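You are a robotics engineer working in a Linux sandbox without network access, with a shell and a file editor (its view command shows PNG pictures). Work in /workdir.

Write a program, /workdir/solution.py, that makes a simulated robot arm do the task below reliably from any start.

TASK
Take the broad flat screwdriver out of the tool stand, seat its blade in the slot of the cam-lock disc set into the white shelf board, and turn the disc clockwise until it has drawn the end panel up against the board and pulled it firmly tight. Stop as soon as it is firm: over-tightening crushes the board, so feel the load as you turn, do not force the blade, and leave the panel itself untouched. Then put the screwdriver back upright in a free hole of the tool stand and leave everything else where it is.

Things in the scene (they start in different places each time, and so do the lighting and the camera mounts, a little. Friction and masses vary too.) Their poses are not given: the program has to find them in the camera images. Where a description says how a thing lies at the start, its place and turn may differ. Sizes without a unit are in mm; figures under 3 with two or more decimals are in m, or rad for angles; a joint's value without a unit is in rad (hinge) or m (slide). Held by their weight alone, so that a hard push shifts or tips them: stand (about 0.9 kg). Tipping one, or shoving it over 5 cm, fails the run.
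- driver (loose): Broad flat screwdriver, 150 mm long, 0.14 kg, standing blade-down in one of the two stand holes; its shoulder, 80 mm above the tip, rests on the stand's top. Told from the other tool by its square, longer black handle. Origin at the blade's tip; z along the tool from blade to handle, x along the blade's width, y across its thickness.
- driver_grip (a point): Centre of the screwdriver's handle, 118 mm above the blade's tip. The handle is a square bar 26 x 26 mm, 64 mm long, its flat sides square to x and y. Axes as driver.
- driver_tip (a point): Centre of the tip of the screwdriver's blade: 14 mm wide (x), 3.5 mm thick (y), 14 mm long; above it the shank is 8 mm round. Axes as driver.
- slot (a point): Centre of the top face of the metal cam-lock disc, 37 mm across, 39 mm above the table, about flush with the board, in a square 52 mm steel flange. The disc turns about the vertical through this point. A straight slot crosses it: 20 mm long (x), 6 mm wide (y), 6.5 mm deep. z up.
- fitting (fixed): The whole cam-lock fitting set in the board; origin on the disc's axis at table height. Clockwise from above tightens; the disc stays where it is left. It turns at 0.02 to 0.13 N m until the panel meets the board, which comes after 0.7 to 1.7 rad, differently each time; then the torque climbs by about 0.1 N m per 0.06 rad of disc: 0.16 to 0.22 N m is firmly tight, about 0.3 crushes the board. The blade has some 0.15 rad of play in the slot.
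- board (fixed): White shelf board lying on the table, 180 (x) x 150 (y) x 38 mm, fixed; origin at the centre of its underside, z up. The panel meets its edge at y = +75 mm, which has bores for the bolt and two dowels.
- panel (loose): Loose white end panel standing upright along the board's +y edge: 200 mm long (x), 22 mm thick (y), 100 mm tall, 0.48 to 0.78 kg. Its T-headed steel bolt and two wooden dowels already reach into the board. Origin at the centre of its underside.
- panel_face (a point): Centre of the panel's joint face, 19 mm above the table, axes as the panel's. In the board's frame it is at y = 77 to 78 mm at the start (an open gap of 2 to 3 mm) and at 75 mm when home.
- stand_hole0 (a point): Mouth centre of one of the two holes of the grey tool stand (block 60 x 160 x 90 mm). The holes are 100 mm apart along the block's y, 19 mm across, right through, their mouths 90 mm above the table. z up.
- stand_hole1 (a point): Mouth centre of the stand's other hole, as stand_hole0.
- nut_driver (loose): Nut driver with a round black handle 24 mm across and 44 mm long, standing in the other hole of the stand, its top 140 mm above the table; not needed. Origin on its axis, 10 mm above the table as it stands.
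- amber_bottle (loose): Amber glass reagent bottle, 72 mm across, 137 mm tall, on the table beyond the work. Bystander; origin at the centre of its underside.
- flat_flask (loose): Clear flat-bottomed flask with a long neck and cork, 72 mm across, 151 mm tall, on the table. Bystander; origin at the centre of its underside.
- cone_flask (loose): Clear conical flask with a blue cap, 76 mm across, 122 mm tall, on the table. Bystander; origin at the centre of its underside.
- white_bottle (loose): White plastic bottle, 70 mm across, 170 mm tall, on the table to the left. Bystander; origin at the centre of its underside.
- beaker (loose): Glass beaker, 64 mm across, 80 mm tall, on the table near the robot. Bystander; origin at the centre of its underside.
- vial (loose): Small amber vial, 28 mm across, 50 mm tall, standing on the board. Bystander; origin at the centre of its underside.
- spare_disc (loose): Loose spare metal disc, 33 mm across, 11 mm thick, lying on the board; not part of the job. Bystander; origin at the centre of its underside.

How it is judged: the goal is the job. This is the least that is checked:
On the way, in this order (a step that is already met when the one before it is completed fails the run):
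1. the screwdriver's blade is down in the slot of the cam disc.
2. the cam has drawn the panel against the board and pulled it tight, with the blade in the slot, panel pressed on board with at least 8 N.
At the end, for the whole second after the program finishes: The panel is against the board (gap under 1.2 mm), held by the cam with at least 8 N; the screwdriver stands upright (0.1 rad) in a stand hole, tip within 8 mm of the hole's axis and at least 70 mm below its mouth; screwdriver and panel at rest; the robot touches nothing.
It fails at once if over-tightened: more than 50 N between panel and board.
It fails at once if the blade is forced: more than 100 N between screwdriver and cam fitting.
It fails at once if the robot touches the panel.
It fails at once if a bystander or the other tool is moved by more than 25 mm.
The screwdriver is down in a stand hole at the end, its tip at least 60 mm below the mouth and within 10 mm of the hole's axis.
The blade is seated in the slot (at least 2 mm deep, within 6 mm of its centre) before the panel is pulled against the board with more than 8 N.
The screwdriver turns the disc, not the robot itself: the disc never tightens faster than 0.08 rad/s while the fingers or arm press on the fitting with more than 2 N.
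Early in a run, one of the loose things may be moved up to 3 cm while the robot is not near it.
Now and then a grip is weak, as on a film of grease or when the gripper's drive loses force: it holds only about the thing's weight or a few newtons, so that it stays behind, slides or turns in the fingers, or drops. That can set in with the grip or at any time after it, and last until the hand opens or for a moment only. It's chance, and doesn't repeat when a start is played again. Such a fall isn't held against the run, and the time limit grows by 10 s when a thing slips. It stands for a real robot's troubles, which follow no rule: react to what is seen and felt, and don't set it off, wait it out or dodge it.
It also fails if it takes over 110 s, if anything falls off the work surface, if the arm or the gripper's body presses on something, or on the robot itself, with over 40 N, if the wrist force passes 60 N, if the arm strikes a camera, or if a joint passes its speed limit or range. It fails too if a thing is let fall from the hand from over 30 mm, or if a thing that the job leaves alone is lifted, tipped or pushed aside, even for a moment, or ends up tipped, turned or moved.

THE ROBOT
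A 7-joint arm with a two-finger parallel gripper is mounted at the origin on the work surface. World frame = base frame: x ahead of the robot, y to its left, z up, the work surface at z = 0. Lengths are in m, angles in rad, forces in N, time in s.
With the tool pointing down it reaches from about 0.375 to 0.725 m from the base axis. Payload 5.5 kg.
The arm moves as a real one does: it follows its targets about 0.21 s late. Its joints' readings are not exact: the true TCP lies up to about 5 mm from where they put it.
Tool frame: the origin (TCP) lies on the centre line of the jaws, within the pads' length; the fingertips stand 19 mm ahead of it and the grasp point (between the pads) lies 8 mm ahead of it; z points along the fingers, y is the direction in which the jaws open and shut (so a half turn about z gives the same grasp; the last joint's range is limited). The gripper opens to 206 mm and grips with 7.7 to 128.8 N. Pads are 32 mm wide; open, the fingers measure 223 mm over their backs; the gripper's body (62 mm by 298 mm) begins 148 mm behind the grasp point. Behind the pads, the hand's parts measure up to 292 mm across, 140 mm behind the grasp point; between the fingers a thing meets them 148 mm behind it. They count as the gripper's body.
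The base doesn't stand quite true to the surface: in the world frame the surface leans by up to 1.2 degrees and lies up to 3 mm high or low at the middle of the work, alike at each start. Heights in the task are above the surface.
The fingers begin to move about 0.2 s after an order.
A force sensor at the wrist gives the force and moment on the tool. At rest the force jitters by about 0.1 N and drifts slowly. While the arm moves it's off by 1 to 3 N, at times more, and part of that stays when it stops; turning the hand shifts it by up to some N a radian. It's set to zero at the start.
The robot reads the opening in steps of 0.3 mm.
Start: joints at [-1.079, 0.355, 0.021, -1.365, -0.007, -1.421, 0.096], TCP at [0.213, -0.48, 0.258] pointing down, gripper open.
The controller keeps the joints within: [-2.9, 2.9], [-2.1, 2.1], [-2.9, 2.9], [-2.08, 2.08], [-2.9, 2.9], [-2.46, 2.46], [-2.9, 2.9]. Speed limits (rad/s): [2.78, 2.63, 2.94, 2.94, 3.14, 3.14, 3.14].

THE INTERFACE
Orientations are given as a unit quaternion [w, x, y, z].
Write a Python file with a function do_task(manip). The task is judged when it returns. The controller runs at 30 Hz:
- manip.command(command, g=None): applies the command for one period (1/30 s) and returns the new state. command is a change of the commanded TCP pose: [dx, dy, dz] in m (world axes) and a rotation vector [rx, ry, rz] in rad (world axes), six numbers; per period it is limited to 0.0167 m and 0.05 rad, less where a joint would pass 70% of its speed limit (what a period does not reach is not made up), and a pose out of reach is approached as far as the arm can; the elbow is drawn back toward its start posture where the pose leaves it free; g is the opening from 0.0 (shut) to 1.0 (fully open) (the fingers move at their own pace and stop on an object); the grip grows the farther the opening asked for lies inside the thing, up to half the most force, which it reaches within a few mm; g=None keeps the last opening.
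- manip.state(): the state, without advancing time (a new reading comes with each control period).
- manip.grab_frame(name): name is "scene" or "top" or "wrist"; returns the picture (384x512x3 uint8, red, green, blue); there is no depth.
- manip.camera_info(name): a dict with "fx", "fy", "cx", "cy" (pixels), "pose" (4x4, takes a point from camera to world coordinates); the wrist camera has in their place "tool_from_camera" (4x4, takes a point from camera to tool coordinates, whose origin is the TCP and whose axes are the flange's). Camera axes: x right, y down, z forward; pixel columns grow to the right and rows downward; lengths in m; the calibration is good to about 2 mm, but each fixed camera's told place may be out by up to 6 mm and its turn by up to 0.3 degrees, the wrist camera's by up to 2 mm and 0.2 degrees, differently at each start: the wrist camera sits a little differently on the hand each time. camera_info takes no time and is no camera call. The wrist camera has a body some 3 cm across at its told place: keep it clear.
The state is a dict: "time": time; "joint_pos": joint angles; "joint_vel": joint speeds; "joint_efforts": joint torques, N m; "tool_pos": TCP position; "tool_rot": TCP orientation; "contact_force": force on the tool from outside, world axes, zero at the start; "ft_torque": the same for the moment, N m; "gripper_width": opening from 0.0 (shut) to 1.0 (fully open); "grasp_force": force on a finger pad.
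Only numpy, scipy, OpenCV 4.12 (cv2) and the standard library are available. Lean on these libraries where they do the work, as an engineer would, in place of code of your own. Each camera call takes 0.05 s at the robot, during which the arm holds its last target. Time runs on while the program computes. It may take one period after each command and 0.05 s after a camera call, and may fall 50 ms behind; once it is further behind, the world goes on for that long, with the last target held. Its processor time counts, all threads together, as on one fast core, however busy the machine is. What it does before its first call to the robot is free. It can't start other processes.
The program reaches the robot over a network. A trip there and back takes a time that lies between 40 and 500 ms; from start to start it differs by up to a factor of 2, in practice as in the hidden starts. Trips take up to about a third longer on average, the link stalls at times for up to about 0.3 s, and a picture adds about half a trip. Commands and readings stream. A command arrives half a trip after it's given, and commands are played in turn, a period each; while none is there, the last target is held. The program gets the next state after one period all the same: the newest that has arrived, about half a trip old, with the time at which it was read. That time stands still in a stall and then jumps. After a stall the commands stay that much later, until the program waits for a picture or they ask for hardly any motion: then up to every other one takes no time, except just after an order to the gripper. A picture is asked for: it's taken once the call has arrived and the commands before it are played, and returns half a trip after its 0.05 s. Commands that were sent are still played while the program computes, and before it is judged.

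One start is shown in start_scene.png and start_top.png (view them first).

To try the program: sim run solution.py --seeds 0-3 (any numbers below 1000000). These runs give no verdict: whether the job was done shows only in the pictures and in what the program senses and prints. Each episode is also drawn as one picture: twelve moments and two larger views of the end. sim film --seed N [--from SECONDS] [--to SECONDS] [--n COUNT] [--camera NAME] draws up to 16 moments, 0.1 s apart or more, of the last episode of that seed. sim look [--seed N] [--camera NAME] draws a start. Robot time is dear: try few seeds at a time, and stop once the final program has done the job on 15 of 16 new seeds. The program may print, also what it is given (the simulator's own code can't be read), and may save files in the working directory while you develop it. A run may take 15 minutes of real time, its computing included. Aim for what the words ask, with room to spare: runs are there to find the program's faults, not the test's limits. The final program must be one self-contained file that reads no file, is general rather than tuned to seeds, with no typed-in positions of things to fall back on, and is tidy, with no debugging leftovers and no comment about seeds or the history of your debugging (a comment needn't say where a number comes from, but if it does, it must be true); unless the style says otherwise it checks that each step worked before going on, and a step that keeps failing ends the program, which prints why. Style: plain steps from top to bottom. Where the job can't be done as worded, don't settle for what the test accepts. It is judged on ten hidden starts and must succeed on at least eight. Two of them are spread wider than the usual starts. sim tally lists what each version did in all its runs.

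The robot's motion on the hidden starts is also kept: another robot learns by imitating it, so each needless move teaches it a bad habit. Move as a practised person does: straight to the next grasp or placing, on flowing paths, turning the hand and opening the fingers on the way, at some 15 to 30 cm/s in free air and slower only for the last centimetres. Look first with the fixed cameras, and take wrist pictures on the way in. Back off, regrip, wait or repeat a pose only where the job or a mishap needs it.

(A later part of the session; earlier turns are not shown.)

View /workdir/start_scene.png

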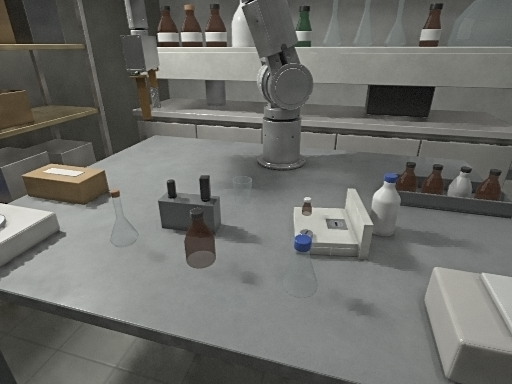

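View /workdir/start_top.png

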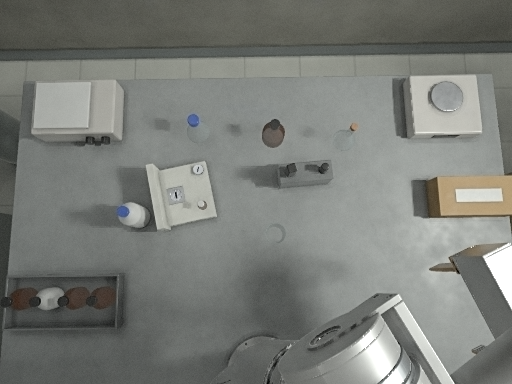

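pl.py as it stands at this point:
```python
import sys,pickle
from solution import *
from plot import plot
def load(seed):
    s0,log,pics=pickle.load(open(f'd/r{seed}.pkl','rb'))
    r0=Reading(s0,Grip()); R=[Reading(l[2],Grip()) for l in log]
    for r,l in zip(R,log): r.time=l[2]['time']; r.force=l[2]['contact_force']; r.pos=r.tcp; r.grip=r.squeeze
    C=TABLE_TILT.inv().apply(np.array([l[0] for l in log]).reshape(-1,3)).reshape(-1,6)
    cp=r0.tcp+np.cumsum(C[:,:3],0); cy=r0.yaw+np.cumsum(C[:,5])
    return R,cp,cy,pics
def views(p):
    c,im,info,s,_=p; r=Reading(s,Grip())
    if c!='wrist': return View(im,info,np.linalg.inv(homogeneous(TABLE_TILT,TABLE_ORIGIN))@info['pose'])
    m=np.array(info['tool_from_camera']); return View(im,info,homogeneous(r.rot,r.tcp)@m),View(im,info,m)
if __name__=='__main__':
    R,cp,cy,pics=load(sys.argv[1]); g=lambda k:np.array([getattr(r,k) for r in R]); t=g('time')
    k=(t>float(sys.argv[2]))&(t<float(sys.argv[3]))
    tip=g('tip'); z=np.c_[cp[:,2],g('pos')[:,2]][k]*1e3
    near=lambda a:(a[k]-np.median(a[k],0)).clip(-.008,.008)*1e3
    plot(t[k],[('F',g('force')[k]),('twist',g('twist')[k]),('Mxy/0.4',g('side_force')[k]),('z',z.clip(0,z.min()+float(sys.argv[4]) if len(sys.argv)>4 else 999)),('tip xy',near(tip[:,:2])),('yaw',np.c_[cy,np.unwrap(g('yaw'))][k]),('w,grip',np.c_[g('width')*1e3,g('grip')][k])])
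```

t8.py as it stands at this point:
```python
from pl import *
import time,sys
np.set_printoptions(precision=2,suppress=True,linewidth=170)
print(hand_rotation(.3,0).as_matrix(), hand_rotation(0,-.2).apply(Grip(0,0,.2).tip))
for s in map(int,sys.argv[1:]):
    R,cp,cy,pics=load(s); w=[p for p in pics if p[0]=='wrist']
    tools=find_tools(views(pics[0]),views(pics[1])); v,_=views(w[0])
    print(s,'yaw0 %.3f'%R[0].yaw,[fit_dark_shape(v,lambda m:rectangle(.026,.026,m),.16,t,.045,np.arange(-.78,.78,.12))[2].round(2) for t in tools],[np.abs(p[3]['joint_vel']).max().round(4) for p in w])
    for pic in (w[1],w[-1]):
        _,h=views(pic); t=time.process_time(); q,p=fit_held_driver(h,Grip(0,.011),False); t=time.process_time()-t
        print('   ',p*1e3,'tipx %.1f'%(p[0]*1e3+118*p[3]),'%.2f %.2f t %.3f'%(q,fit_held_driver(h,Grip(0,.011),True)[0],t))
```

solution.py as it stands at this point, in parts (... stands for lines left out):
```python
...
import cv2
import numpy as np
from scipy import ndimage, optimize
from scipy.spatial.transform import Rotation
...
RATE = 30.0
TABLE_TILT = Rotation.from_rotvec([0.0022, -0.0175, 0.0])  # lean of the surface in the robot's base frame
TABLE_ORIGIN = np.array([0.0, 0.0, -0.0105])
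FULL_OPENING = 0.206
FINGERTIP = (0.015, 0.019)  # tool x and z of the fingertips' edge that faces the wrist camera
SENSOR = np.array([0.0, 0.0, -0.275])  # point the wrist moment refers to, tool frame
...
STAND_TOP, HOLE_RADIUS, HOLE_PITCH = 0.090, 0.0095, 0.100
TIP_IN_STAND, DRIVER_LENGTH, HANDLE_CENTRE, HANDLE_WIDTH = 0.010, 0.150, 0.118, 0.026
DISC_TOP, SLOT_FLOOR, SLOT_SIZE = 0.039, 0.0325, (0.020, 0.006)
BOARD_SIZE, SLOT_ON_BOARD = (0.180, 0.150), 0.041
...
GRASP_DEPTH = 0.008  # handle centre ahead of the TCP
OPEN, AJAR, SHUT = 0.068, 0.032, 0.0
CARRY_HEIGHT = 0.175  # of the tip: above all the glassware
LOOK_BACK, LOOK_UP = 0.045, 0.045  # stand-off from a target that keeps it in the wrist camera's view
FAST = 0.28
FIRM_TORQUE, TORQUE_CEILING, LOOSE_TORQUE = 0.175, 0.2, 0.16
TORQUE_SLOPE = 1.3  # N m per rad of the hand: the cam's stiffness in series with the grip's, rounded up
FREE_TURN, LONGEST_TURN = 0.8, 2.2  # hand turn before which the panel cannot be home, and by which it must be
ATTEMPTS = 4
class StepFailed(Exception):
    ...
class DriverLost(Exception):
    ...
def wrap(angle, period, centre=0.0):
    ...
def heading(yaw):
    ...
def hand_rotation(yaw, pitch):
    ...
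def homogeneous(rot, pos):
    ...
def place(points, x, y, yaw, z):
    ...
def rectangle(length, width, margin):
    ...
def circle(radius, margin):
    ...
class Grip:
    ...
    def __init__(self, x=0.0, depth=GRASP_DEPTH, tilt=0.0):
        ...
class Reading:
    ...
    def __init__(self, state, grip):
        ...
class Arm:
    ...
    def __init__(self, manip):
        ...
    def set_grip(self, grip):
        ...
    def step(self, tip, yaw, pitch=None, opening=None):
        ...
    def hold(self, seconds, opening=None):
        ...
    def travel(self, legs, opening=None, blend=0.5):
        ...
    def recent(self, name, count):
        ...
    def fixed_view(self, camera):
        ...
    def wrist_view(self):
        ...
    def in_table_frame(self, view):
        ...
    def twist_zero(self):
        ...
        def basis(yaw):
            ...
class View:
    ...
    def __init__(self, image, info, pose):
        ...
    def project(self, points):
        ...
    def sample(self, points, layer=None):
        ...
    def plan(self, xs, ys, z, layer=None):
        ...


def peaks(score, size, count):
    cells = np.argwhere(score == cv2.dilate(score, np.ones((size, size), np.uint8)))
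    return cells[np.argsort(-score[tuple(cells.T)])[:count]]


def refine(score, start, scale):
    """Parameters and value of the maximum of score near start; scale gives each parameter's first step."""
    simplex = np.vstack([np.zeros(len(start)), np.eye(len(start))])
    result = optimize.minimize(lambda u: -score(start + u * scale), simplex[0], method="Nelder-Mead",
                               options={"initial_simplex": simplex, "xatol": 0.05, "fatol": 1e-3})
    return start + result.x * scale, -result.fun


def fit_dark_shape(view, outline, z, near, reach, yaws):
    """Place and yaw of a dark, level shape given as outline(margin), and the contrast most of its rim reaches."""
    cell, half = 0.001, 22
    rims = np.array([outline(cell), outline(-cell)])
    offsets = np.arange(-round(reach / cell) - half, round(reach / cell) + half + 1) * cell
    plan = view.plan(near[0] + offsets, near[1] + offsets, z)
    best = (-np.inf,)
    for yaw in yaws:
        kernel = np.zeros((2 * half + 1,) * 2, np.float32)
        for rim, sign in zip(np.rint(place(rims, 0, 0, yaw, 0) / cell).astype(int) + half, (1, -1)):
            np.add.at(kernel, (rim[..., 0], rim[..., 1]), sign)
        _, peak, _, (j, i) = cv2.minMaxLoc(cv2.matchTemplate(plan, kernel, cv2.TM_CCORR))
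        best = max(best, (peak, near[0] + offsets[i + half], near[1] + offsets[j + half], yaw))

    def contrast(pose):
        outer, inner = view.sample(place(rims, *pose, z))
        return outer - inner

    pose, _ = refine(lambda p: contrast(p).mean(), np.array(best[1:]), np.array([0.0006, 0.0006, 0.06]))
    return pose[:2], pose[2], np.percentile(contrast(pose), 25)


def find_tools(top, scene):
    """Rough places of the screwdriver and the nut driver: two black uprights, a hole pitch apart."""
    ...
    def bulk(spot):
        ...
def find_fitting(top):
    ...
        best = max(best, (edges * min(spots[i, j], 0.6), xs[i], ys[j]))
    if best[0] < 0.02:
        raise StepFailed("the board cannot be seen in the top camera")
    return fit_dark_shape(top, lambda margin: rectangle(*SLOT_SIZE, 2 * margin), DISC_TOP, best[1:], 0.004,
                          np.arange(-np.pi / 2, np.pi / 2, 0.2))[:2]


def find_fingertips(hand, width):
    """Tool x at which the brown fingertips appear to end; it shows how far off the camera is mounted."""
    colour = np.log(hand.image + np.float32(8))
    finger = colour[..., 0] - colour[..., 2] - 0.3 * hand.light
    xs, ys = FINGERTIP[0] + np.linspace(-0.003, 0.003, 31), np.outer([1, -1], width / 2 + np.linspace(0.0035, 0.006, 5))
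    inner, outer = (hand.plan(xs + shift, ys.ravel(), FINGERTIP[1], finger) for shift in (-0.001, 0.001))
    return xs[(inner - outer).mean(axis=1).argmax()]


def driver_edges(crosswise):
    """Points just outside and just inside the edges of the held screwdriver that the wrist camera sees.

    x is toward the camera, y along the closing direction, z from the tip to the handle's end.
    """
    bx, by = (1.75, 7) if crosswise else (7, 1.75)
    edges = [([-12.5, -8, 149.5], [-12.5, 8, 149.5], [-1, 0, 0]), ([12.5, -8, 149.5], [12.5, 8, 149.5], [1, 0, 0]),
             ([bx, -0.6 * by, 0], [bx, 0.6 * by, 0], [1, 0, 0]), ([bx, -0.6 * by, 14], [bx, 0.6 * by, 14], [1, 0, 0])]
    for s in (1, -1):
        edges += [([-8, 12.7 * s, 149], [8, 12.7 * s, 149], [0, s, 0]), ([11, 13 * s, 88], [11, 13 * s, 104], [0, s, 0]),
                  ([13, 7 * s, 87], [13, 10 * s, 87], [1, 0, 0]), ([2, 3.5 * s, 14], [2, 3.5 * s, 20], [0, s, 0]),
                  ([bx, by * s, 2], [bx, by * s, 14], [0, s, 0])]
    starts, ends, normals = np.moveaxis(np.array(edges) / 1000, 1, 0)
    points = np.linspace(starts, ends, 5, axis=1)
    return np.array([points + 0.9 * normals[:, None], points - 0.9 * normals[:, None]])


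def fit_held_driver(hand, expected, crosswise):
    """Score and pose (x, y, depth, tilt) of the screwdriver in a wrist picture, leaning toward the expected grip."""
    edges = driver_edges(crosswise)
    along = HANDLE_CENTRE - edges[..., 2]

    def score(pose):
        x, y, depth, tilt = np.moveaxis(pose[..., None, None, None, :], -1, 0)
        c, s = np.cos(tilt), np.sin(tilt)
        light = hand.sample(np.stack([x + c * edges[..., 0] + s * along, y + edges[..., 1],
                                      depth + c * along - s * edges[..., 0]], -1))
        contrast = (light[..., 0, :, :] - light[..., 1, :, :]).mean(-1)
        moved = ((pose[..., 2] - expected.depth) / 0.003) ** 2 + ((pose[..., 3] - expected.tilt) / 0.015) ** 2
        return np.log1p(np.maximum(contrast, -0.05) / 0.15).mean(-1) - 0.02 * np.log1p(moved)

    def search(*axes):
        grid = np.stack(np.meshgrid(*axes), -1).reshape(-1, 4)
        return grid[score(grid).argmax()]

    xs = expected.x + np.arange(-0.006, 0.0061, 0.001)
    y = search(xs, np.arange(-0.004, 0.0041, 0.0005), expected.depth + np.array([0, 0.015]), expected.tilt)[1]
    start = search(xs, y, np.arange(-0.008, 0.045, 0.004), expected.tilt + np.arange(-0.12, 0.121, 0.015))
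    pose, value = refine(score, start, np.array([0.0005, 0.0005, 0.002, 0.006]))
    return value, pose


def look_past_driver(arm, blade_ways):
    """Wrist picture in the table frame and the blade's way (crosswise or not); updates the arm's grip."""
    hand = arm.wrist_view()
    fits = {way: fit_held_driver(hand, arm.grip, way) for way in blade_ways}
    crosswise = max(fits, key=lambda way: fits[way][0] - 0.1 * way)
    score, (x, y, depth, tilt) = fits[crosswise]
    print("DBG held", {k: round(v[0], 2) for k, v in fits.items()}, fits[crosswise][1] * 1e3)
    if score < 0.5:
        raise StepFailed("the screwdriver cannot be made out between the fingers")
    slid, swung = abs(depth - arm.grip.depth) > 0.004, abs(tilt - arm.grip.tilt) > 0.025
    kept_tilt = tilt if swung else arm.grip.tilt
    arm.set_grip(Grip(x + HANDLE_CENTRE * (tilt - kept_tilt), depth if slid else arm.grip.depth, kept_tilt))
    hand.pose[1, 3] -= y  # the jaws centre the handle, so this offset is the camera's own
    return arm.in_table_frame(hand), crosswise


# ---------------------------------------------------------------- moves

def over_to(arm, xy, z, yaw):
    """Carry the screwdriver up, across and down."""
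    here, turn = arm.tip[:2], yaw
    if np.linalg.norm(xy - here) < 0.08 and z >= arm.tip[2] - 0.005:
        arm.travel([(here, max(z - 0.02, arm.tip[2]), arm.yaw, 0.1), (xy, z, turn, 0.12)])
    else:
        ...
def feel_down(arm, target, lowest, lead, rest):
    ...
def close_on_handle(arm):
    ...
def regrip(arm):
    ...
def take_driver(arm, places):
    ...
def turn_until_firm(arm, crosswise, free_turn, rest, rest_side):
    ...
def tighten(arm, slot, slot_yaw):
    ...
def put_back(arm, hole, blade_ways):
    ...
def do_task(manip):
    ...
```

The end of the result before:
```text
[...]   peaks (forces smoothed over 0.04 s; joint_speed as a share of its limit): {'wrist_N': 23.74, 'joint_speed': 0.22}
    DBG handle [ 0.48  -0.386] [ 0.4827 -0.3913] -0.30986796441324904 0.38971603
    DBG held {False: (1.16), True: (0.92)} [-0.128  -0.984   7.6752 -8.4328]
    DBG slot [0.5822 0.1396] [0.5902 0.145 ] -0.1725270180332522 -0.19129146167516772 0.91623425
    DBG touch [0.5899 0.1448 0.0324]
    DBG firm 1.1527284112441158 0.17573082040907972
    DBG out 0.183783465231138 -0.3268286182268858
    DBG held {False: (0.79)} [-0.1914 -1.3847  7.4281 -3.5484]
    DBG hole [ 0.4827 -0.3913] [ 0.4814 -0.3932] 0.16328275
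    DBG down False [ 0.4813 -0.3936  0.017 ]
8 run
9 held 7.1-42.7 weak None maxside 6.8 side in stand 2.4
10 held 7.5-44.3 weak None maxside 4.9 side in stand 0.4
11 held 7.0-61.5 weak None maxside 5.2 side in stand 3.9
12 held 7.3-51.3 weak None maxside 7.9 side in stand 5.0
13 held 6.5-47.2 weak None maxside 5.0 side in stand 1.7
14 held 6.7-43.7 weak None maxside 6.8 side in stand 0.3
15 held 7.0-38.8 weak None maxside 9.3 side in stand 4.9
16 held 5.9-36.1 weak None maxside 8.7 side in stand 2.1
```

```bash
cd /workdir; python3 - <<'E'
from pl import *
cols=[]
for s in (9,11,12,14,15,16):
    R,cp,cy,pics=load(s); w=[p for p in pics if p[0]=='wrist']
    ks=sorted({p[-1] for p in w}); w=[[p for p in w if p[-1]==k][-1] for k in ks]
    cols.append(np.vstack([cv2.resize(p[1][130:270,215:285],None,fx=4,fy=4,interpolation=cv2.INTER_CUBIC) for p in (w[1],w[2])]))
cv2.imwrite('m.png',np.hstack(cols)[...,::-1])
E
```

View /workdir/m.png

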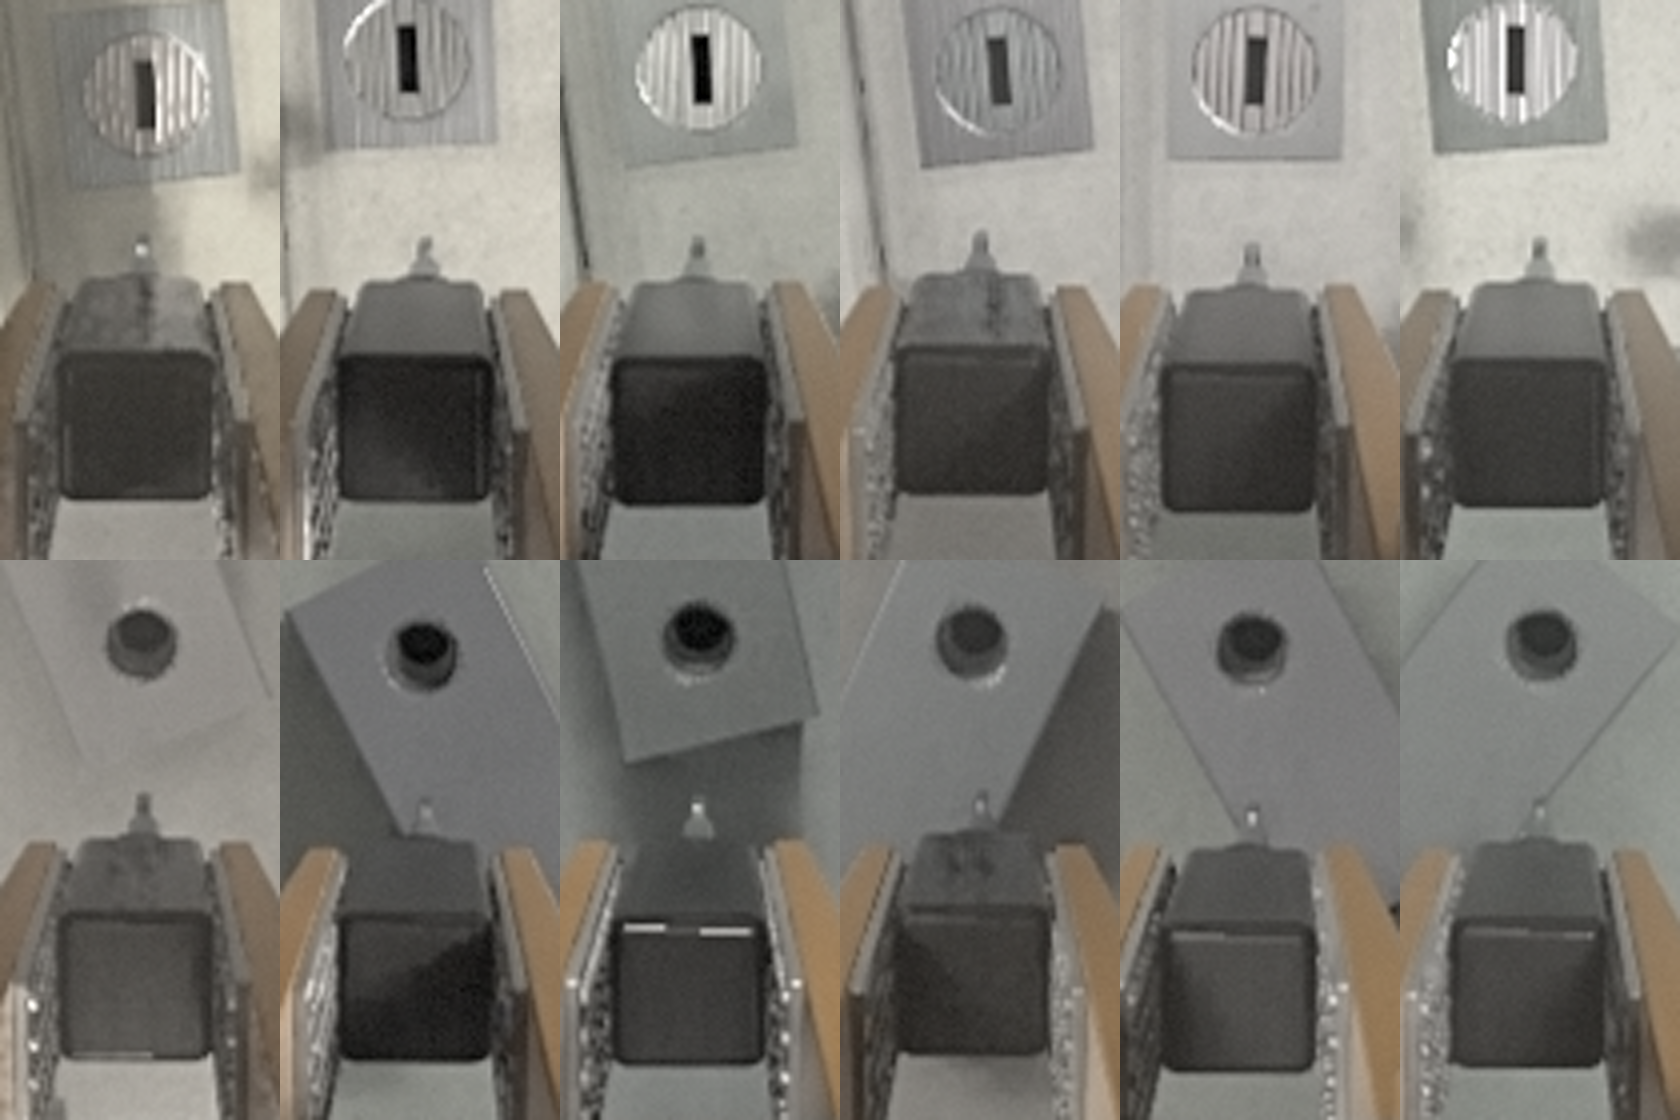

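```bash
cd /workdir; python3 - <<'E'
s=open('/workdir/solution.py').read()
def rep(a,b):
    global s
    assert s.count(a)==1,a
    s=s.replace(a,b)
rep('''    along = HANDLE_CENTRE - edges[..., 2]
''','''    along, steel = HANDLE_CENTRE - edges[..., 2], edges[0, :, 0, 2] < 0.08
''')
rep('''        moved = ((pose''','''        contrast = np.where(steel, np.abs(contrast), contrast)  # the handle is dark; steel may be dark or bright
        moved = ((pose''')
rep("- 0.02 * np.log1p(moved)","- 0.03 * np.log1p(moved)")
rep("lambda p: contrast(p).mean()","lambda p: saturate(contrast(p)).mean()")
rep("np.log1p(np.maximum(contrast, -0.05) / 0.15).mean(-1)","saturate(contrast).mean(-1)")
rep('''def refine(''','''def saturate(contrast):
    """Edge score that keeps a few strong edges from outvoting many weak ones."""
    return np.log1p(np.maximum(contrast, -0.05) / 0.15)


def refine(''')
open('/workdir/solution.py','w').write(s)
E
cat > t8.py <<'E'
from pl import *
import time,sys
np.set_printoptions(precision=1,suppress=True,linewidth=170)
ims=[]
for s in sys.argv[1:]:
    R,cp,cy,pics=load(s); w=[p for p in pics if p[0]=='wrist']
    ks=sorted({p[-1] for p in w}); w=[[p for p in w if p[-1]==k][-1] for k in ks]
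    out=''
    for pic in (w[1],w[-1] if s[0]=='o' else w[2]):
        _,h=views(pic); q,p=fit_held_driver(h,Grip(0,.011 if s[0]=='o' else .008),False)
        out+='%-28s tipx %4.1f %.2f d%+.2f |'%(p*1e3,p[0]*1e3+118*p[3],q,q-fit_held_driver(h,Grip(0,.011 if s[0]=='o' else .008),True)[0])
    print('%3s'%s,out,np.array([find_fingertips(views(p)[1],p[3]['gripper_width']*.206) for p in w[:3]])*1e3)
    v,_=views(pic); r=Reading(pic[3],Grip()); xy,_,c=fit_dark_shape(v,lambda m:circle(.0095,m),.09,r.tip[:2]+.04*heading(r.yaw),.036,[0])
    u=v.project(np.array([*xy,.09])).astype(int); im=cv2.resize(v.image[u[1]-16:u[1]+16,u[0]-16:u[0]+16],None,fx=8,fy=8,interpolation=cv2.INTER_CUBIC)
    for q in v.project(place(circle(.0095,0),*xy,0,.09)).reshape(-1,2): cv2.circle(im,tuple(((q-u+16.5)*8).astype(int)),1,(255,0,0))
    cv2.putText(im,'%s %.2f'%(s,c),(5,20),0,.6,(255,255,0)); ims.append(im)
ims+=[ims[0]*0]*(-len(ims)%6)
cv2.imwrite('m.png',np.vstack([np.hstack(ims[i:i+6]) for i in range(0,len(ims),6)])[...,::-1])
E
python3 t8.py o0 o1 o2 o3 o4 o5 $(seq 5 16)
```

View /workdir/m.png

```text
 o0 [ 1.2 -0.7 10.7  0.7]        tipx  1.3 1.27 d+0.19 |[ 1.2 -0.6 11.5 11.9]        tipx  2.6 1.39 d+0.24 | [13.6 13.6 13.4]
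 o1 [ 0.9 -2.2 10.1 -0.9]        tipx  0.7 1.09 d+0.13 |[ 0.9 -2.1 11.1 13.5]        tipx  2.5 1.02 d+0.14 | [14. 14. 14.]
 o2 [-1.3 -0.2 12.  15.8]        tipx  0.6 1.11 d-0.00 |[ -0.9  -0.2  12.5 -12.6]    tipx -2.4 1.19 d+0.20 | [13.6 13.4 13.4]
 o3 [ 0.6 -0.7 11.9 10.4]        tipx  1.8 1.12 d+0.16 |[ 0.8 -0.8 10.7 10.2]        tipx  2.0 1.31 d+0.21 | [15.6 15.4 16.8]
 o4 [-0.8 -0.7 11.6 -5.4]        tipx -1.4 1.27 d+0.30 |[-0.6 -0.9 11.3 10.5]        tipx  0.7 1.15 d+0.10 | [15.6 15.8 15.6]
 o5 [ 1.5 -0.4 11.5 -3.6]        tipx  1.1 1.31 d+0.18 |[ 1.5 -0.2 11.7 -6.2]        tipx  0.8 1.41 d+0.31 | [16.8 16.4 16.4]
  5 [-0.5 -0.3  9.6 -4.4]        tipx -1.1 1.13 d+0.12 |[-0.1 -0.3  8.9 -7.1]        tipx -1.0 1.22 d+0.17 | [16.8 16.4 16.4]
  6 [ -0.9  -0.3   8.4 -11.6]    tipx -2.3 1.31 d+0.28 |[-1.  -0.1  9.5 -6.5]        tipx -1.8 1.18 d+0.25 | [14.2 14.2 14.4]
  7 [ 0.7 -1.1  7.9 -4.6]        tipx  0.1 1.20 d+0.15 |[ 0.7 -1.1  8.  -5.5]        tipx  0.0 1.28 d+0.14 | [16.4 14.4 14.4]
  8 [  0.1  -1.3   6.8 -22.8]    tipx -2.6 1.45 d+0.35 |[-0.3 -1.3  8.8 -1. ]        tipx -0.5 1.35 d+0.22 | [14.  14.2 14. ]
  9 [-0.6 -0.2  8.  -3.5]        tipx -1.0 0.92 d+0.15 |[-0.8  0.2  8.2 -5.9]        tipx -1.5 1.07 d+0.20 | [15.2 15.2 15. ]
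 10 [ -4.4  -2.    8.7 -25.7]    tipx -7.5 1.33 d+0.42 |[-4.2 -1.9  9.  -2.6]        tipx -4.5 1.15 d+0.17 | [14.  14.  13.6]
 11 [ -1.6   0.3   8.5 -14.2]    tipx -3.3 1.25 d+0.13 |[-1.   0.   8.  -5.4]        tipx -1.6 0.80 d-0.03 | [13.6 13.6 15.2]
 12 [ -1.5  -1.    7.3 -19.6]    tipx -3.8 1.11 d+0.21 |[-3.7 -1.1  7.1  5.6]        tipx -3.0 1.00 d+0.28 | [15.2 15.  16.8]
 13 [  0.1   0.4   7.7 -15.1]    tipx -1.7 1.08 d+0.11 |[  0.5   0.4   6.1 -16.2]    tipx -1.4 0.94 d+0.11 | [14.8 15.2 14.8]
 14 [ -0.   -0.6   8.4 -10. ]    tipx -1.2 1.13 d+0.17 |[ 0.3 -0.   7.7 -6.4]        tipx -0.4 0.83 d+0.10 | [16.  14.2 16. ]
 15 [ -2.6  -2.6   6.  -28.4]    tipx -6.0 0.95 d+0.09 |[ -3.   -2.4   7.6 -25.8]    tipx -6.1 1.03 d+0.20 | [14.4 14.  14. ]
 16 [ -1.8  -1.    7.3 -15.8]    tipx -3.7 1.15 d+0.23 |[-1.7 -1.3  7.7 -3.2]        tipx -2.1 0.87 d+0.09 | [13.4 13.4 13.6]
```

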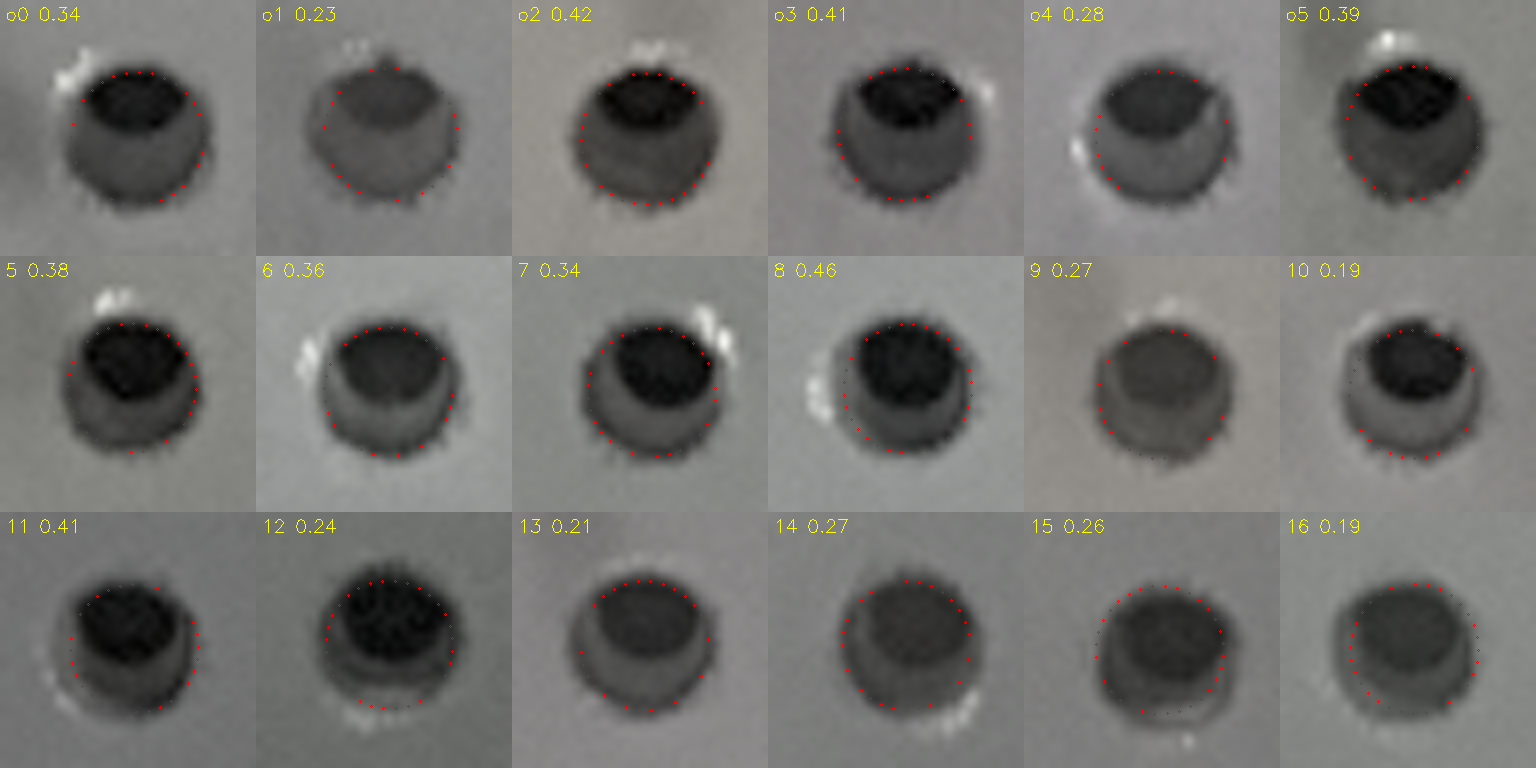

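```bash
cd /workdir; python3 - <<'E'
s=open('/workdir/solution.py').read()
a=s.index("def find_fingertips"); b=s.index("def driver_edges")
s=s[:a]+'''def find_fingertips(hand, width):
    """Tool x at which the brown fingertips appear to end; it shows how far off the camera is mounted."""
    colour = np.log(hand.image + np.float32(8))
    xs, ys = FINGERTIP[0] + np.linspace(-0.004, 0.004, 41), width / 2 + np.linspace(0.001, 0.009, 12)
    brown = sum(hand.plan(xs, side * ys, FINGERTIP[1], colour[..., 0] - colour[..., 2]).max(axis=1) for side in (1, -1))
    return xs[5 + np.argmax(brown[:-10] - brown[10:])]


'''+s[b:]
a=s.index("def fit_held_driver"); b=s.index("# ---------------------------------------------------------------- moves")
s=s[:a]+'''def fit_held_driver(hand, expected, crosswise):
    """Score and pose (x, y, depth, tilt) of the screwdriver in a wrist picture.

    Depth and tilt are hard to see from behind, so they stay as expected unless a slip fits clearly better.
    """
    edges = driver_edges(crosswise)
    along, steel = HANDLE_CENTRE - edges[..., 2], edges[0, :, 0, 2] < 0.08

    def score(pose):
        x, y, depth, tilt = np.moveaxis(pose[..., None, None, None, :], -1, 0)
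        c, s = np.cos(tilt), np.sin(tilt)
        light = hand.sample(np.stack([x + c * edges[..., 0] + s * along, y + edges[..., 1],
                                      depth + c * along - s * edges[..., 0]], -1))
        contrast = (light[..., 0, :, :] - light[..., 1, :, :]).mean(-1)
        # The handle is reliably dark; the steel may be dark or bright, and counts for less.
        return np.where(steel, 0.6 * saturate(np.abs(contrast)), saturate(contrast)).mean(-1)

    def search(axes, scale):
        grid = np.stack(np.meshgrid(*axes), -1).reshape(-1, 4)
        return refine(score, grid[score(grid).argmax()], np.array(scale))

    xs = expected.x + np.arange(-0.007, 0.0071, 0.001)
    kept, kept_score = search([xs, np.arange(-0.004, 0.0041, 0.0005), expected.depth, expected.tilt], [5e-4, 5e-4, 0, 0])
    slipped, slipped_score = search([xs, kept[1], np.arange(-0.008, 0.045, 0.004),
                                     expected.tilt + np.arange(-0.15, 0.151, 0.015)], [5e-4, 5e-4, 0.002, 0.006])
    global LAST; LAST=(kept,slipped,slipped_score-kept_score)
    return max((kept_score, kept), (slipped_score - 0.1, slipped), key=lambda fit: fit[0])


def look_past_driver(arm, blade_ways):
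    """Wrist picture in the table frame and the blade's way (crosswise or not); updates the arm's grip."""
    hand = arm.wrist_view()
    fits = {way: fit_held_driver(hand, arm.grip, way) for way in blade_ways}
    crosswise = max(fits, key=lambda way: fits[way][0] - 0.05 * way)
    score, (x, y, depth, tilt) = fits[crosswise]
    print("DBG held", {k: round(v[0], 2) for k, v in fits.items()}, fits[crosswise][1] * 1e3)
    if score < 0.3:
        raise StepFailed("the screwdriver cannot be made out between the fingers")
    arm.set_grip(Grip(x, depth, tilt))
    hand.pose[1, 3] -= y  # the jaws centre the handle, so this offset is the camera's own
    return arm.in_table_frame(hand), crosswise


'''+s[b:]
open('/workdir/solution.py','w').write(s)
E
cat > t8.py <<'E'
from pl import *
import solution as S
import time,sys
np.set_printoptions(precision=1,suppress=True,linewidth=170)
for s in sys.argv[1:]:
    R,cp,cy,pics=load(s); w=[p for p in pics if p[0]=='wrist']
    ks=sorted({p[-1] for p in w}); w=[[p for p in w if p[-1]==k][-1] for k in ks]
    out=''; d,t0=(.011,.012) if s[0]=='o' else (.008,0)
    for pic in (w[1],w[-1] if s[0]=='o' else w[2]):
        _,h=views(pic); q,p=fit_held_driver(h,Grip(0,d,t0),False); k,sl,m=S.LAST
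        c=fit_held_driver(h,Grip(0,d,t0),True)[0]
        ms=[]
        for G in (Grip(0,d-.006,t0),Grip(0,d-.012,t0),Grip(0,d,t0+.025),Grip(0,d,t0-.025),Grip(0,d,t0+.05)):
            fit_held_driver(h,G,False); ms.append(S.LAST[2])
        out+='%-12s %-26s %.2f x%+.2f m %.2f [%s]|'%(k[:2]*1e3,sl*1e3,q,q-c,m,' '.join('%.2f'%x for x in ms))
    print('%3s'%s,out,np.array([find_fingertips(views(p)[1],p[3]['gripper_width']*.206) for p in w[:3]])*1e3)
E
python3 t8.py o0 o1 o2 o3 o4 o5 $(seq 5 16)
```

```text
 o0 [ 1.3 -0.6]  [ 1.9 -0.6  8.7 -2.4]      1.10 x+0.15 m 0.01 [0.08 0.25 0.33 0.07 0.40]|[ 1.3 -0.5]  [ 0.9 -0.6 12.4 13.7]      1.21 x+0.17 m 0.00 [0.11 0.31 0.33 0.16 0.41]| [13.4 13.6 13.2]
 o1 [ 0.7 -2.2]  [ 1.6 -2.2  7.2 -7.5]      0.96 x+0.09 m 0.02 [0.08 0.27 0.23 0.09 0.30]|[ 0.9 -2.1]  [  1.5  -2.2   7.8 -11.8]  0.90 x+0.11 m 0.04 [0.09 0.26 0.27 0.01 0.35]| [13.8 13.8 14. ]
 o2 [-0.9 -0.1]  [ -0.2  -0.4   8.2 -13.4]  0.99 x+0.06 m 0.04 [0.15 0.26 0.30 0.01 0.45]|[-0.2 -0.3]  [-1.2 -0.3 13.6 -9.5]      0.94 x+0.11 m 0.20 [0.23 0.29 0.29 0.02 0.37]| [13.2 13.2 13.4]
 o3 [ 0.7 -0.7]  [-0.3 -0.7 14.6 12.6]      0.95 x+0.15 m 0.02 [0.13 0.28 0.27 0.08 0.34]|[ 0.6 -0.8]  [ 0.6 -0.8 11.2 10.1]      1.13 x+0.17 m 0.00 [0.08 0.28 0.28 0.09 0.39]| [14.6 14.4 15.6]
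 o4 [-0.5 -0.8]  [-1.1 -0.8 12.6 -5.1]      1.01 x+0.14 m 0.06 [0.17 0.34 0.36 0.03 0.47]|[-0.5 -0.9]  [-0.8 -0.9 12.1 12.9]      1.02 x+0.12 m 0.00 [0.10 0.32 0.27 0.01 0.39]| [15.4 15.6 15.6]
 o5 [ 1.7 -0.4]  [ 1.1 -0.3 13.6 -2.7]      1.07 x+0.12 m 0.07 [0.25 0.39 0.39 0.06 0.51]|[ 1.7 -0.3]  [ 1.4 -0.2 12.5 -6.5]      1.10 x+0.19 m 0.13 [0.30 0.47 0.39 0.03 0.53]| [16.4 16.4 16.4]
  5 [-0.3 -0.4]  [-1.1 -0.4 11.9 -2.1]      0.97 x+0.10 m 0.05 [0.24 0.37 0.32 0.06 0.44]|[ 0.1 -0.3]  [-0.3 -0.3  9.2 -9.7]      1.01 x+0.13 m 0.05 [0.23 0.36 0.37 0.00 0.45]| [16.4 16.4 16.4]
  6 [-0.8 -0.3]  [ -0.8  -0.3   8.4 -15.1]  1.09 x+0.18 m 0.05 [0.19 0.41 0.42 0.03 0.54]|[-0.7 -0.2]  [-1.8 -0.2 12.  -3.7]      0.96 x+0.18 m 0.06 [0.21 0.36 0.40 0.10 0.47]| [14.  14.2 14. ]
  7 [ 0.5 -1.1]  [ 0.7 -1.1  7.7 -5.5]      1.02 x+0.12 m 0.02 [0.14 0.29 0.22 0.09 0.35]|[ 0.5 -1.3]  [  1.   -1.2   7.  -10. ]  1.10 x+0.12 m 0.02 [0.12 0.28 0.25 0.09 0.32]| [15.6 13.8 14.4]
  8 [-0.3 -1.3]  [  0.7  -1.2   4.7 -25.4]  1.18 x+0.17 m 0.07 [0.23 0.43 0.46 0.01 0.56]|[-0.1 -1.4]  [-1.1 -1.4 12.2  0.3]      1.15 x+0.16 m 0.02 [0.16 0.40 0.35 0.04 0.44]| [14.  14.4 14. ]
  9 [-0.7 -0.2]  [ -0.1  -0.3   5.9 -29.1]  0.80 x+0.10 m 0.05 [0.18 0.39 0.30 0.01 0.36]|[-0.8  0.2]  [-0.8  0.1  8.1 -8.3]      0.89 x+0.14 m 0.02 [0.15 0.30 0.32 0.01 0.40]| [15.2 14.8 15. ]
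 10 [-4.2 -1.9]  [ -3.9  -1.9   7.4 -28.4]  1.00 x+0.24 m 0.18 [0.40 0.42 0.50 0.00 0.62]|[-3.9 -1.8]  [-5.2 -2.1 12.5 -2.1]      0.94 x+0.13 m 0.06 [0.22 0.33 0.31 0.04 0.42]| [14.2 14.  13.8]
 11 [-1.5  0.2]  [ -1.4   0.2   7.7 -19.4]  1.04 x+0.10 m 0.08 [0.24 0.40 0.44 0.03 0.52]|[-1.  -0.3]  [ -0.9  -0.3   6.5 -27.9]  0.71 x+0.00 m 0.06 [0.13 0.20 0.17 0.00 0.21]| [13.4 13.6 14.6]
 12 [-1.7 -1.1]  [ -1.3  -1.    6.7 -20.2]  0.93 x+0.13 m 0.06 [0.19 0.39 0.36 0.02 0.41]|[-3.7 -1.2]  [-2.8 -1.2  3.5  3.4]      0.78 x+0.18 m 0.02 [0.00 0.13 0.07 0.02 0.28]| [14.8 15.2 15.6]
 13 [0.4 0.3]    [  0.3   0.4   7.  -16.2]  0.98 x+0.10 m -0.01 [0.08 0.34 0.21 0.07 0.38]|[0.4 0.4]    [  1.3   0.5   3.6 -19.3]  0.83 x+0.09 m 0.03 [0.07 0.26 0.24 0.07 0.34]| [14.6 15.2 14.6]
 14 [ 0.1 -0.6]  [ -0.   -0.6   8.4 -13.3]  0.92 x+0.12 m 0.07 [0.18 0.34 0.29 0.02 0.39]|[ 0.3 -0.1]  [  1.   -0.1   4.3 -26.8]  0.69 x+0.07 m 0.05 [0.14 0.20 0.14 0.02 0.25]| [15.6 14.  15.6]
 15 [-3.  -2.6]  [ -0.5  -1.9  -1.6 -42.1]  0.81 x+0.04 m 0.15 [0.27 0.26 0.32 0.01 0.39]|[-3.1 -2.3]  [ -2.9  -2.4   7.  -26.1]  0.83 x+0.12 m 0.19 [0.36 0.39 0.28 0.00 0.37]| [14.6 14.4 14.4]
 16 [-2. -1.]    [ -1.2  -1.    6.1 -20.6]  0.98 x+0.14 m 0.04 [0.15 0.36 0.37 0.03 0.51]|[-1.7 -1.4]  [ -0.1  -1.3   1.4 -25.9]  0.77 x+0.07 m 0.05 [0.11 0.30 0.26 0.04 0.28]| [13.2 13.4 13.2]
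```

```bash
cd /workdir; python3 t10.py $(seq 9 16) | sed 's/\[.*\]//'; cat > t11.py <<'E'
from pl import *
import solution as S
import time,sys
np.set_printoptions(precision=1,suppress=True,linewidth=170)
ims=[]
for s in sys.argv[1:]:
    R,cp,cy,pics=load(s); w=[p for p in pics if p[0]=='wrist']
    ks=sorted({p[-1] for p in w}); w=[[p for p in w if p[-1]==k][-1] for k in ks]
    out=''; d,t0=(.011,.017) if s[0]=='o' else (.008,0)
    for pic in (w[1],w[-1] if s[0]=='o' else w[2]):
        _,h=views(pic); fit_held_driver(h,Grip(0,d,t0),False); k=S.LAST[0]; E=driver_edges(False)
        dx=np.arange(-.002,.0021,.0001)[:,None,None,None]
        P=np.stack(np.broadcast_arrays(k[0]+dx+E[...,0]+t0*(.118-E[...,2]),k[1]+E[...,1],d+.118-E[...,2]),-1)
        L=h.sample(P); c=(L[:,0]-L[:,1]).mean(-1); c=np.c_[c[:,0],c[:,1],c[:,6]+c[:,11]]
        o=dx.ravel()[c.argmax(0)]*1e3; out+='%s  '%(o-o[0])
        if pic is w[1]:
            xs=k[0]+np.arange(.014,-.006,-.0001); ys=k[1]+np.arange(-.007,.007,.0001)
            im=h.plan(xs+t0*.118,ys,d+.118,h.image); cv2.line(im,(0,70),(30,70),(255,0,0)); cv2.putText(im,s,(0,20),0,.6,(255,0,0)); ims.append(im)
    print(s,out)
cv2.imwrite('m.png',np.vstack([np.hstack(ims[:9]),np.hstack(ims[9:18])])[...,::-1])
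E
python3 t11.py o0 o1 o2 o3 o4 o5 $(seq 5 16)
```

View /workdir/m.png

```text
9  dx from turn 0.1
10  dx from turn -3.7
11  dx from turn 0.2
12  dx from turn -1.7
13  dx from turn 1.4
14  dx from turn 1.1
15  dx from turn -3.5
16  dx from turn 0.6
o0 [ 0.   0.4 -0.3]  [ 0.   0.4 -0.2]  
o1 [ 0.   0.9 -0.4]  [ 0.   0.5 -0.8]  
o2 [ 0.  -0.1 -1.3]  [ 0.  -0.9 -2.4]  
o3 [ 0.   0.2 -1.1]  [ 0.   0.6 -0.7]  
o4 [ 0.   0.2 -1.2]  [ 0.   0.2 -1.3]  
o5 [ 0.  -0.2 -1.3]  [ 0.   0.  -1.3]  
5 [ 0.   0.1 -0.8]  [ 0.   0.1 -0.8]  
6 [ 0.   0.2 -0.9]  [ 0.   0.6 -0.9]  
7 [0.  0.8 0. ]  [ 0.   0.4 -0.4]  
8 [ 0.   0.6 -0.2]  [ 0.   0.5 -0.4]  
9 [ 0.   0.8 -0.2]  [ 0.   0.8 -0.3]  
10 [ 0.   0.3 -0.9]  [ 0.   0.3 -1.2]  
11 [ 0.   0.1 -1.1]  [ 0.   0.7 -1. ]  
12 [ 0.   0.7 -0.4]  [ 0.  -2.5 -0.4]  
13 [0.  0.8 0.2]  [0.  1.2 0.6]  
14 [ 0.   0.6 -0.8]  [ 0.   0.7 -0.7]  
15 [ 0.   0.6 -1. ]  [ 0.   0.9 -0.7]  
16 [ 0.   0.6 -0.1]  [ 0.   1.  -0.1]
```

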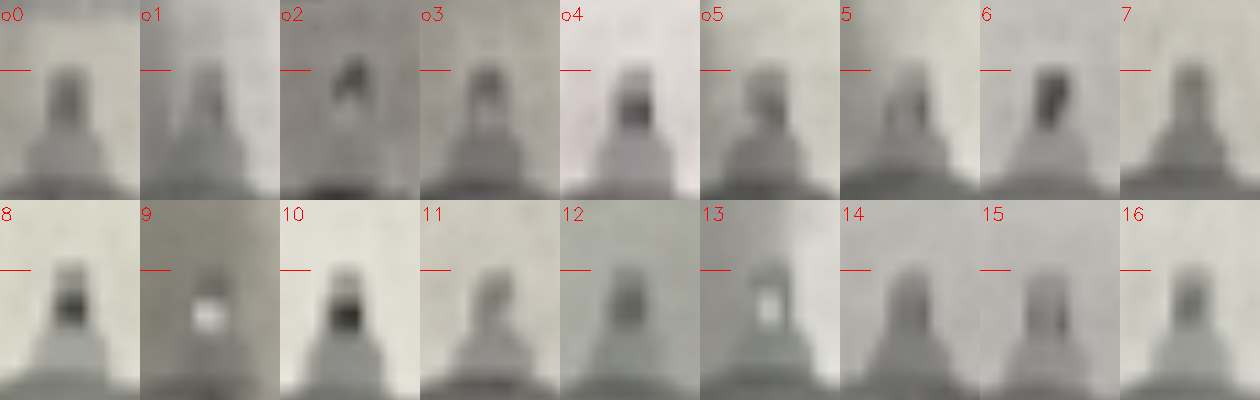

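```bash
cd /workdir; sed -i 's/\[-12.5, -8, 149.5\], \[-12.5, 8, 149.5\]/[-12.7, -8, 149.5], [-12.7, 8, 149.5]/; s/\[12.5, -8, 149.5\], \[12.5, 8, 149.5\]/[12.7, -8, 149.5], [12.7, 8, 149.5]/; s/\[13, 7 \* s, 87\], \[13, 10 \* s, 87\]/[12.1, 7 * s, 87], [12.1, 10 * s, 87]/' solution.py; sed -i 's/(.011,.012)/(.011,.017)/' t8.py; python3 t8.py o0 o1 o2 o3 o4 o5 $(seq 5 16)
```

```text
 o0 [ 1.5 -0.6]  [ 1.5 -0.6 11.4 14. ]      1.08 x+0.13 m 0.01 [0.08 0.24 0.25 0.09 0.43]|[ 1.4 -0.5]  [ 1.2 -0.6 12.  15.4]      1.19 x+0.17 m 0.01 [0.14 0.34 0.31 0.18 0.47]| [13.4 13.6 13.2]
 o1 [ 1.1 -2.2]  [ 1.6 -2.2  9.2 11.9]      0.99 x+0.10 m 0.00 [0.08 0.28 0.17 0.12 0.35]|[ 1.1 -2.2]  [ 1.  -2.2 11.7 14.8]      0.92 x+0.13 m 0.01 [0.10 0.26 0.25 0.08 0.40]| [13.8 13.8 14. ]
 o2 [-0.6 -0.1]  [-0.9 -0.2 12.6 14.7]      1.05 x+0.17 m 0.01 [0.16 0.24 0.31 0.11 0.46]|[-0.5 -0.2]  [-1.1 -0.3 15.   6.3]      0.88 x+0.12 m 0.12 [0.14 0.14 0.32 0.03 0.36]| [13.2 13.2 13.4]
 o3 [ 1.  -0.6]  [ 0.8 -0.7 12.1 12.3]      0.94 x+0.14 m 0.03 [0.13 0.28 0.31 0.14 0.34]|[ 1.  -0.8]  [ 2.  -0.8  7.5  8.6]      1.14 x+0.16 m 0.03 [0.12 0.31 0.35 0.17 0.51]| [14.6 14.4 15.6]
 o4 [-0.4 -0.8]  [-0.8 -0.8 13.4 12.8]      0.99 x+0.12 m 0.04 [0.15 0.28 0.27 0.02 0.45]|[-0.4 -0.9]  [-1.  -0.8 13.5 15.8]      1.02 x+0.11 m 0.02 [0.13 0.33 0.27 0.09 0.45]| [15.4 15.6 15.6]
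 o5 [ 2.  -0.4]  [ 1.  -0.4 15.5 18.2]      1.09 x+0.12 m 0.02 [0.21 0.34 0.34 0.07 0.53]|[ 2.  -0.3]  [ 1.7 -0.2 13.  10.5]      1.09 x+0.14 m 0.04 [0.21 0.37 0.42 -0.00 0.51]| [16.4 16.4 16.4]
  5 [ 0.5 -0.4]  [-0.2 -0.3 10.8  2.2]      0.99 x+0.10 m 0.01 [0.14 0.31 0.20 0.11 0.40]|[ 0.4 -0.3]  [ 0.3 -0.3  9.5 -4.2]      1.05 x+0.13 m 0.02 [0.16 0.35 0.31 0.08 0.50]| [16.4 16.4 16.4]
  6 [-0.4 -0.3]  [-0.4 -0.3  8.5 -3.9]      1.12 x+0.17 m 0.01 [0.13 0.33 0.30 0.09 0.55]|[-0.4 -0.3]  [-0.6 -0.2 10.  -6.3]      1.00 x+0.16 m 0.04 [0.17 0.35 0.33 0.18 0.49]| [14.  14.2 14. ]
  7 [ 1.  -1.1]  [ 1.1 -1.1  7.4 -2.9]      1.01 x+0.12 m 0.01 [0.05 0.22 0.23 0.15 0.36]|[ 1.3 -1.2]  [ 1.4 -1.2  7.3 -0.2]      1.10 x+0.12 m 0.00 [0.04 0.19 0.22 0.16 0.37]| [15.6 13.8 14.4]
  8 [ 0.2 -1.3]  [ 0.4 -1.3  7.4 -6.3]      1.17 x+0.16 m 0.01 [0.10 0.32 0.27 0.02 0.53]|[ 0.4 -1.3]  [ 0.3 -1.2  9.2 -3.6]      1.19 x+0.16 m 0.01 [0.12 0.38 0.35 0.15 0.51]| [14.  14.4 14. ]
  9 [-0.5 -0.2]  [-0.3 -0.2  7.5 -2.9]      0.83 x+0.09 m 0.01 [0.12 0.32 0.18 0.05 0.33]|[-0.5  0.1]  [-0.2  0.2  7.2 -3.7]      0.94 x+0.12 m 0.01 [0.10 0.28 0.28 0.09 0.45]| [15.2 14.8 15. ]
 10 [-3.8 -1.8]  [ -3.6  -1.8   6.8 -28.8]  0.96 x+0.15 m 0.06 [0.22 0.35 0.39 0.01 0.53]|[-3.7 -1.8]  [-4.7 -2.1 12.6 -4. ]      1.00 x+0.13 m 0.03 [0.21 0.36 0.40 0.16 0.48]| [14.2 14.  13.8]
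 11 [-1.1  0.2]  [-1.2  0.2  8.8 -5.2]      1.08 x+0.11 m 0.02 [0.17 0.30 0.31 0.06 0.49]|[-0.8 -0.3]  [ -0.5  -0.7   5.4 -25.2]  0.73 x-0.00 m 0.01 [0.08 0.20 0.12 0.01 0.19]| [13.4 13.6 14.6]
 12 [-1.2 -1.1]  [-1.2 -1.1  8.2 -3.5]      0.98 x+0.13 m 0.01 [0.12 0.30 0.25 0.09 0.40]|[-3.9 -1.2]  [ -1.4  -1.    6.6 -17.6]  0.78 x+0.14 m 0.09 [0.06 0.11 0.13 0.08 0.26]| [14.8 15.2 15.6]
 13 [0.6 0.3]    [0.5 0.3 8.1 2.5]          0.97 x+0.10 m 0.00 [0.06 0.28 0.11 0.14 0.35]|[0.6 0.3]    [ 1.5  0.5  4.7 -2.8]      0.82 x+0.09 m 0.01 [0.01 0.14 0.12 0.11 0.31]| [14.6 15.2 14.6]
 14 [ 0.5 -0.6]  [ 0.9 -0.5  6.7 -6.8]      0.98 x+0.11 m 0.02 [0.11 0.31 0.32 0.10 0.39]|[ 0.3 -0.1]  [ 0.1 -0.1  8.3 -5.7]      0.72 x+0.07 m -0.00 [0.09 0.24 0.21 0.01 0.23]| [15.6 14.  15.6]
 15 [-2.8 -2.6]  [ -2.3  -2.5   6.8 -10.3]  0.82 x+0.09 m 0.03 [0.13 0.20 0.28 0.05 0.36]|[-2.7 -2.3]  [ -2.5  -2.3   6.7 -28.3]  0.82 x+0.08 m 0.04 [0.18 0.26 0.31 0.01 0.27]| [14.6 14.4 14.4]
 16 [-1.6 -1. ]  [-1.1 -1.   6.6 -4.4]      0.99 x+0.13 m 0.01 [0.08 0.30 0.23 0.08 0.48]|[-1.5 -1.4]  [-0.1 -1.3  3.1 -7.1]      0.80 x+0.06 m 0.03 [0.05 0.21 0.21 0.10 0.30]| [13.2 13.4 13.2]
```

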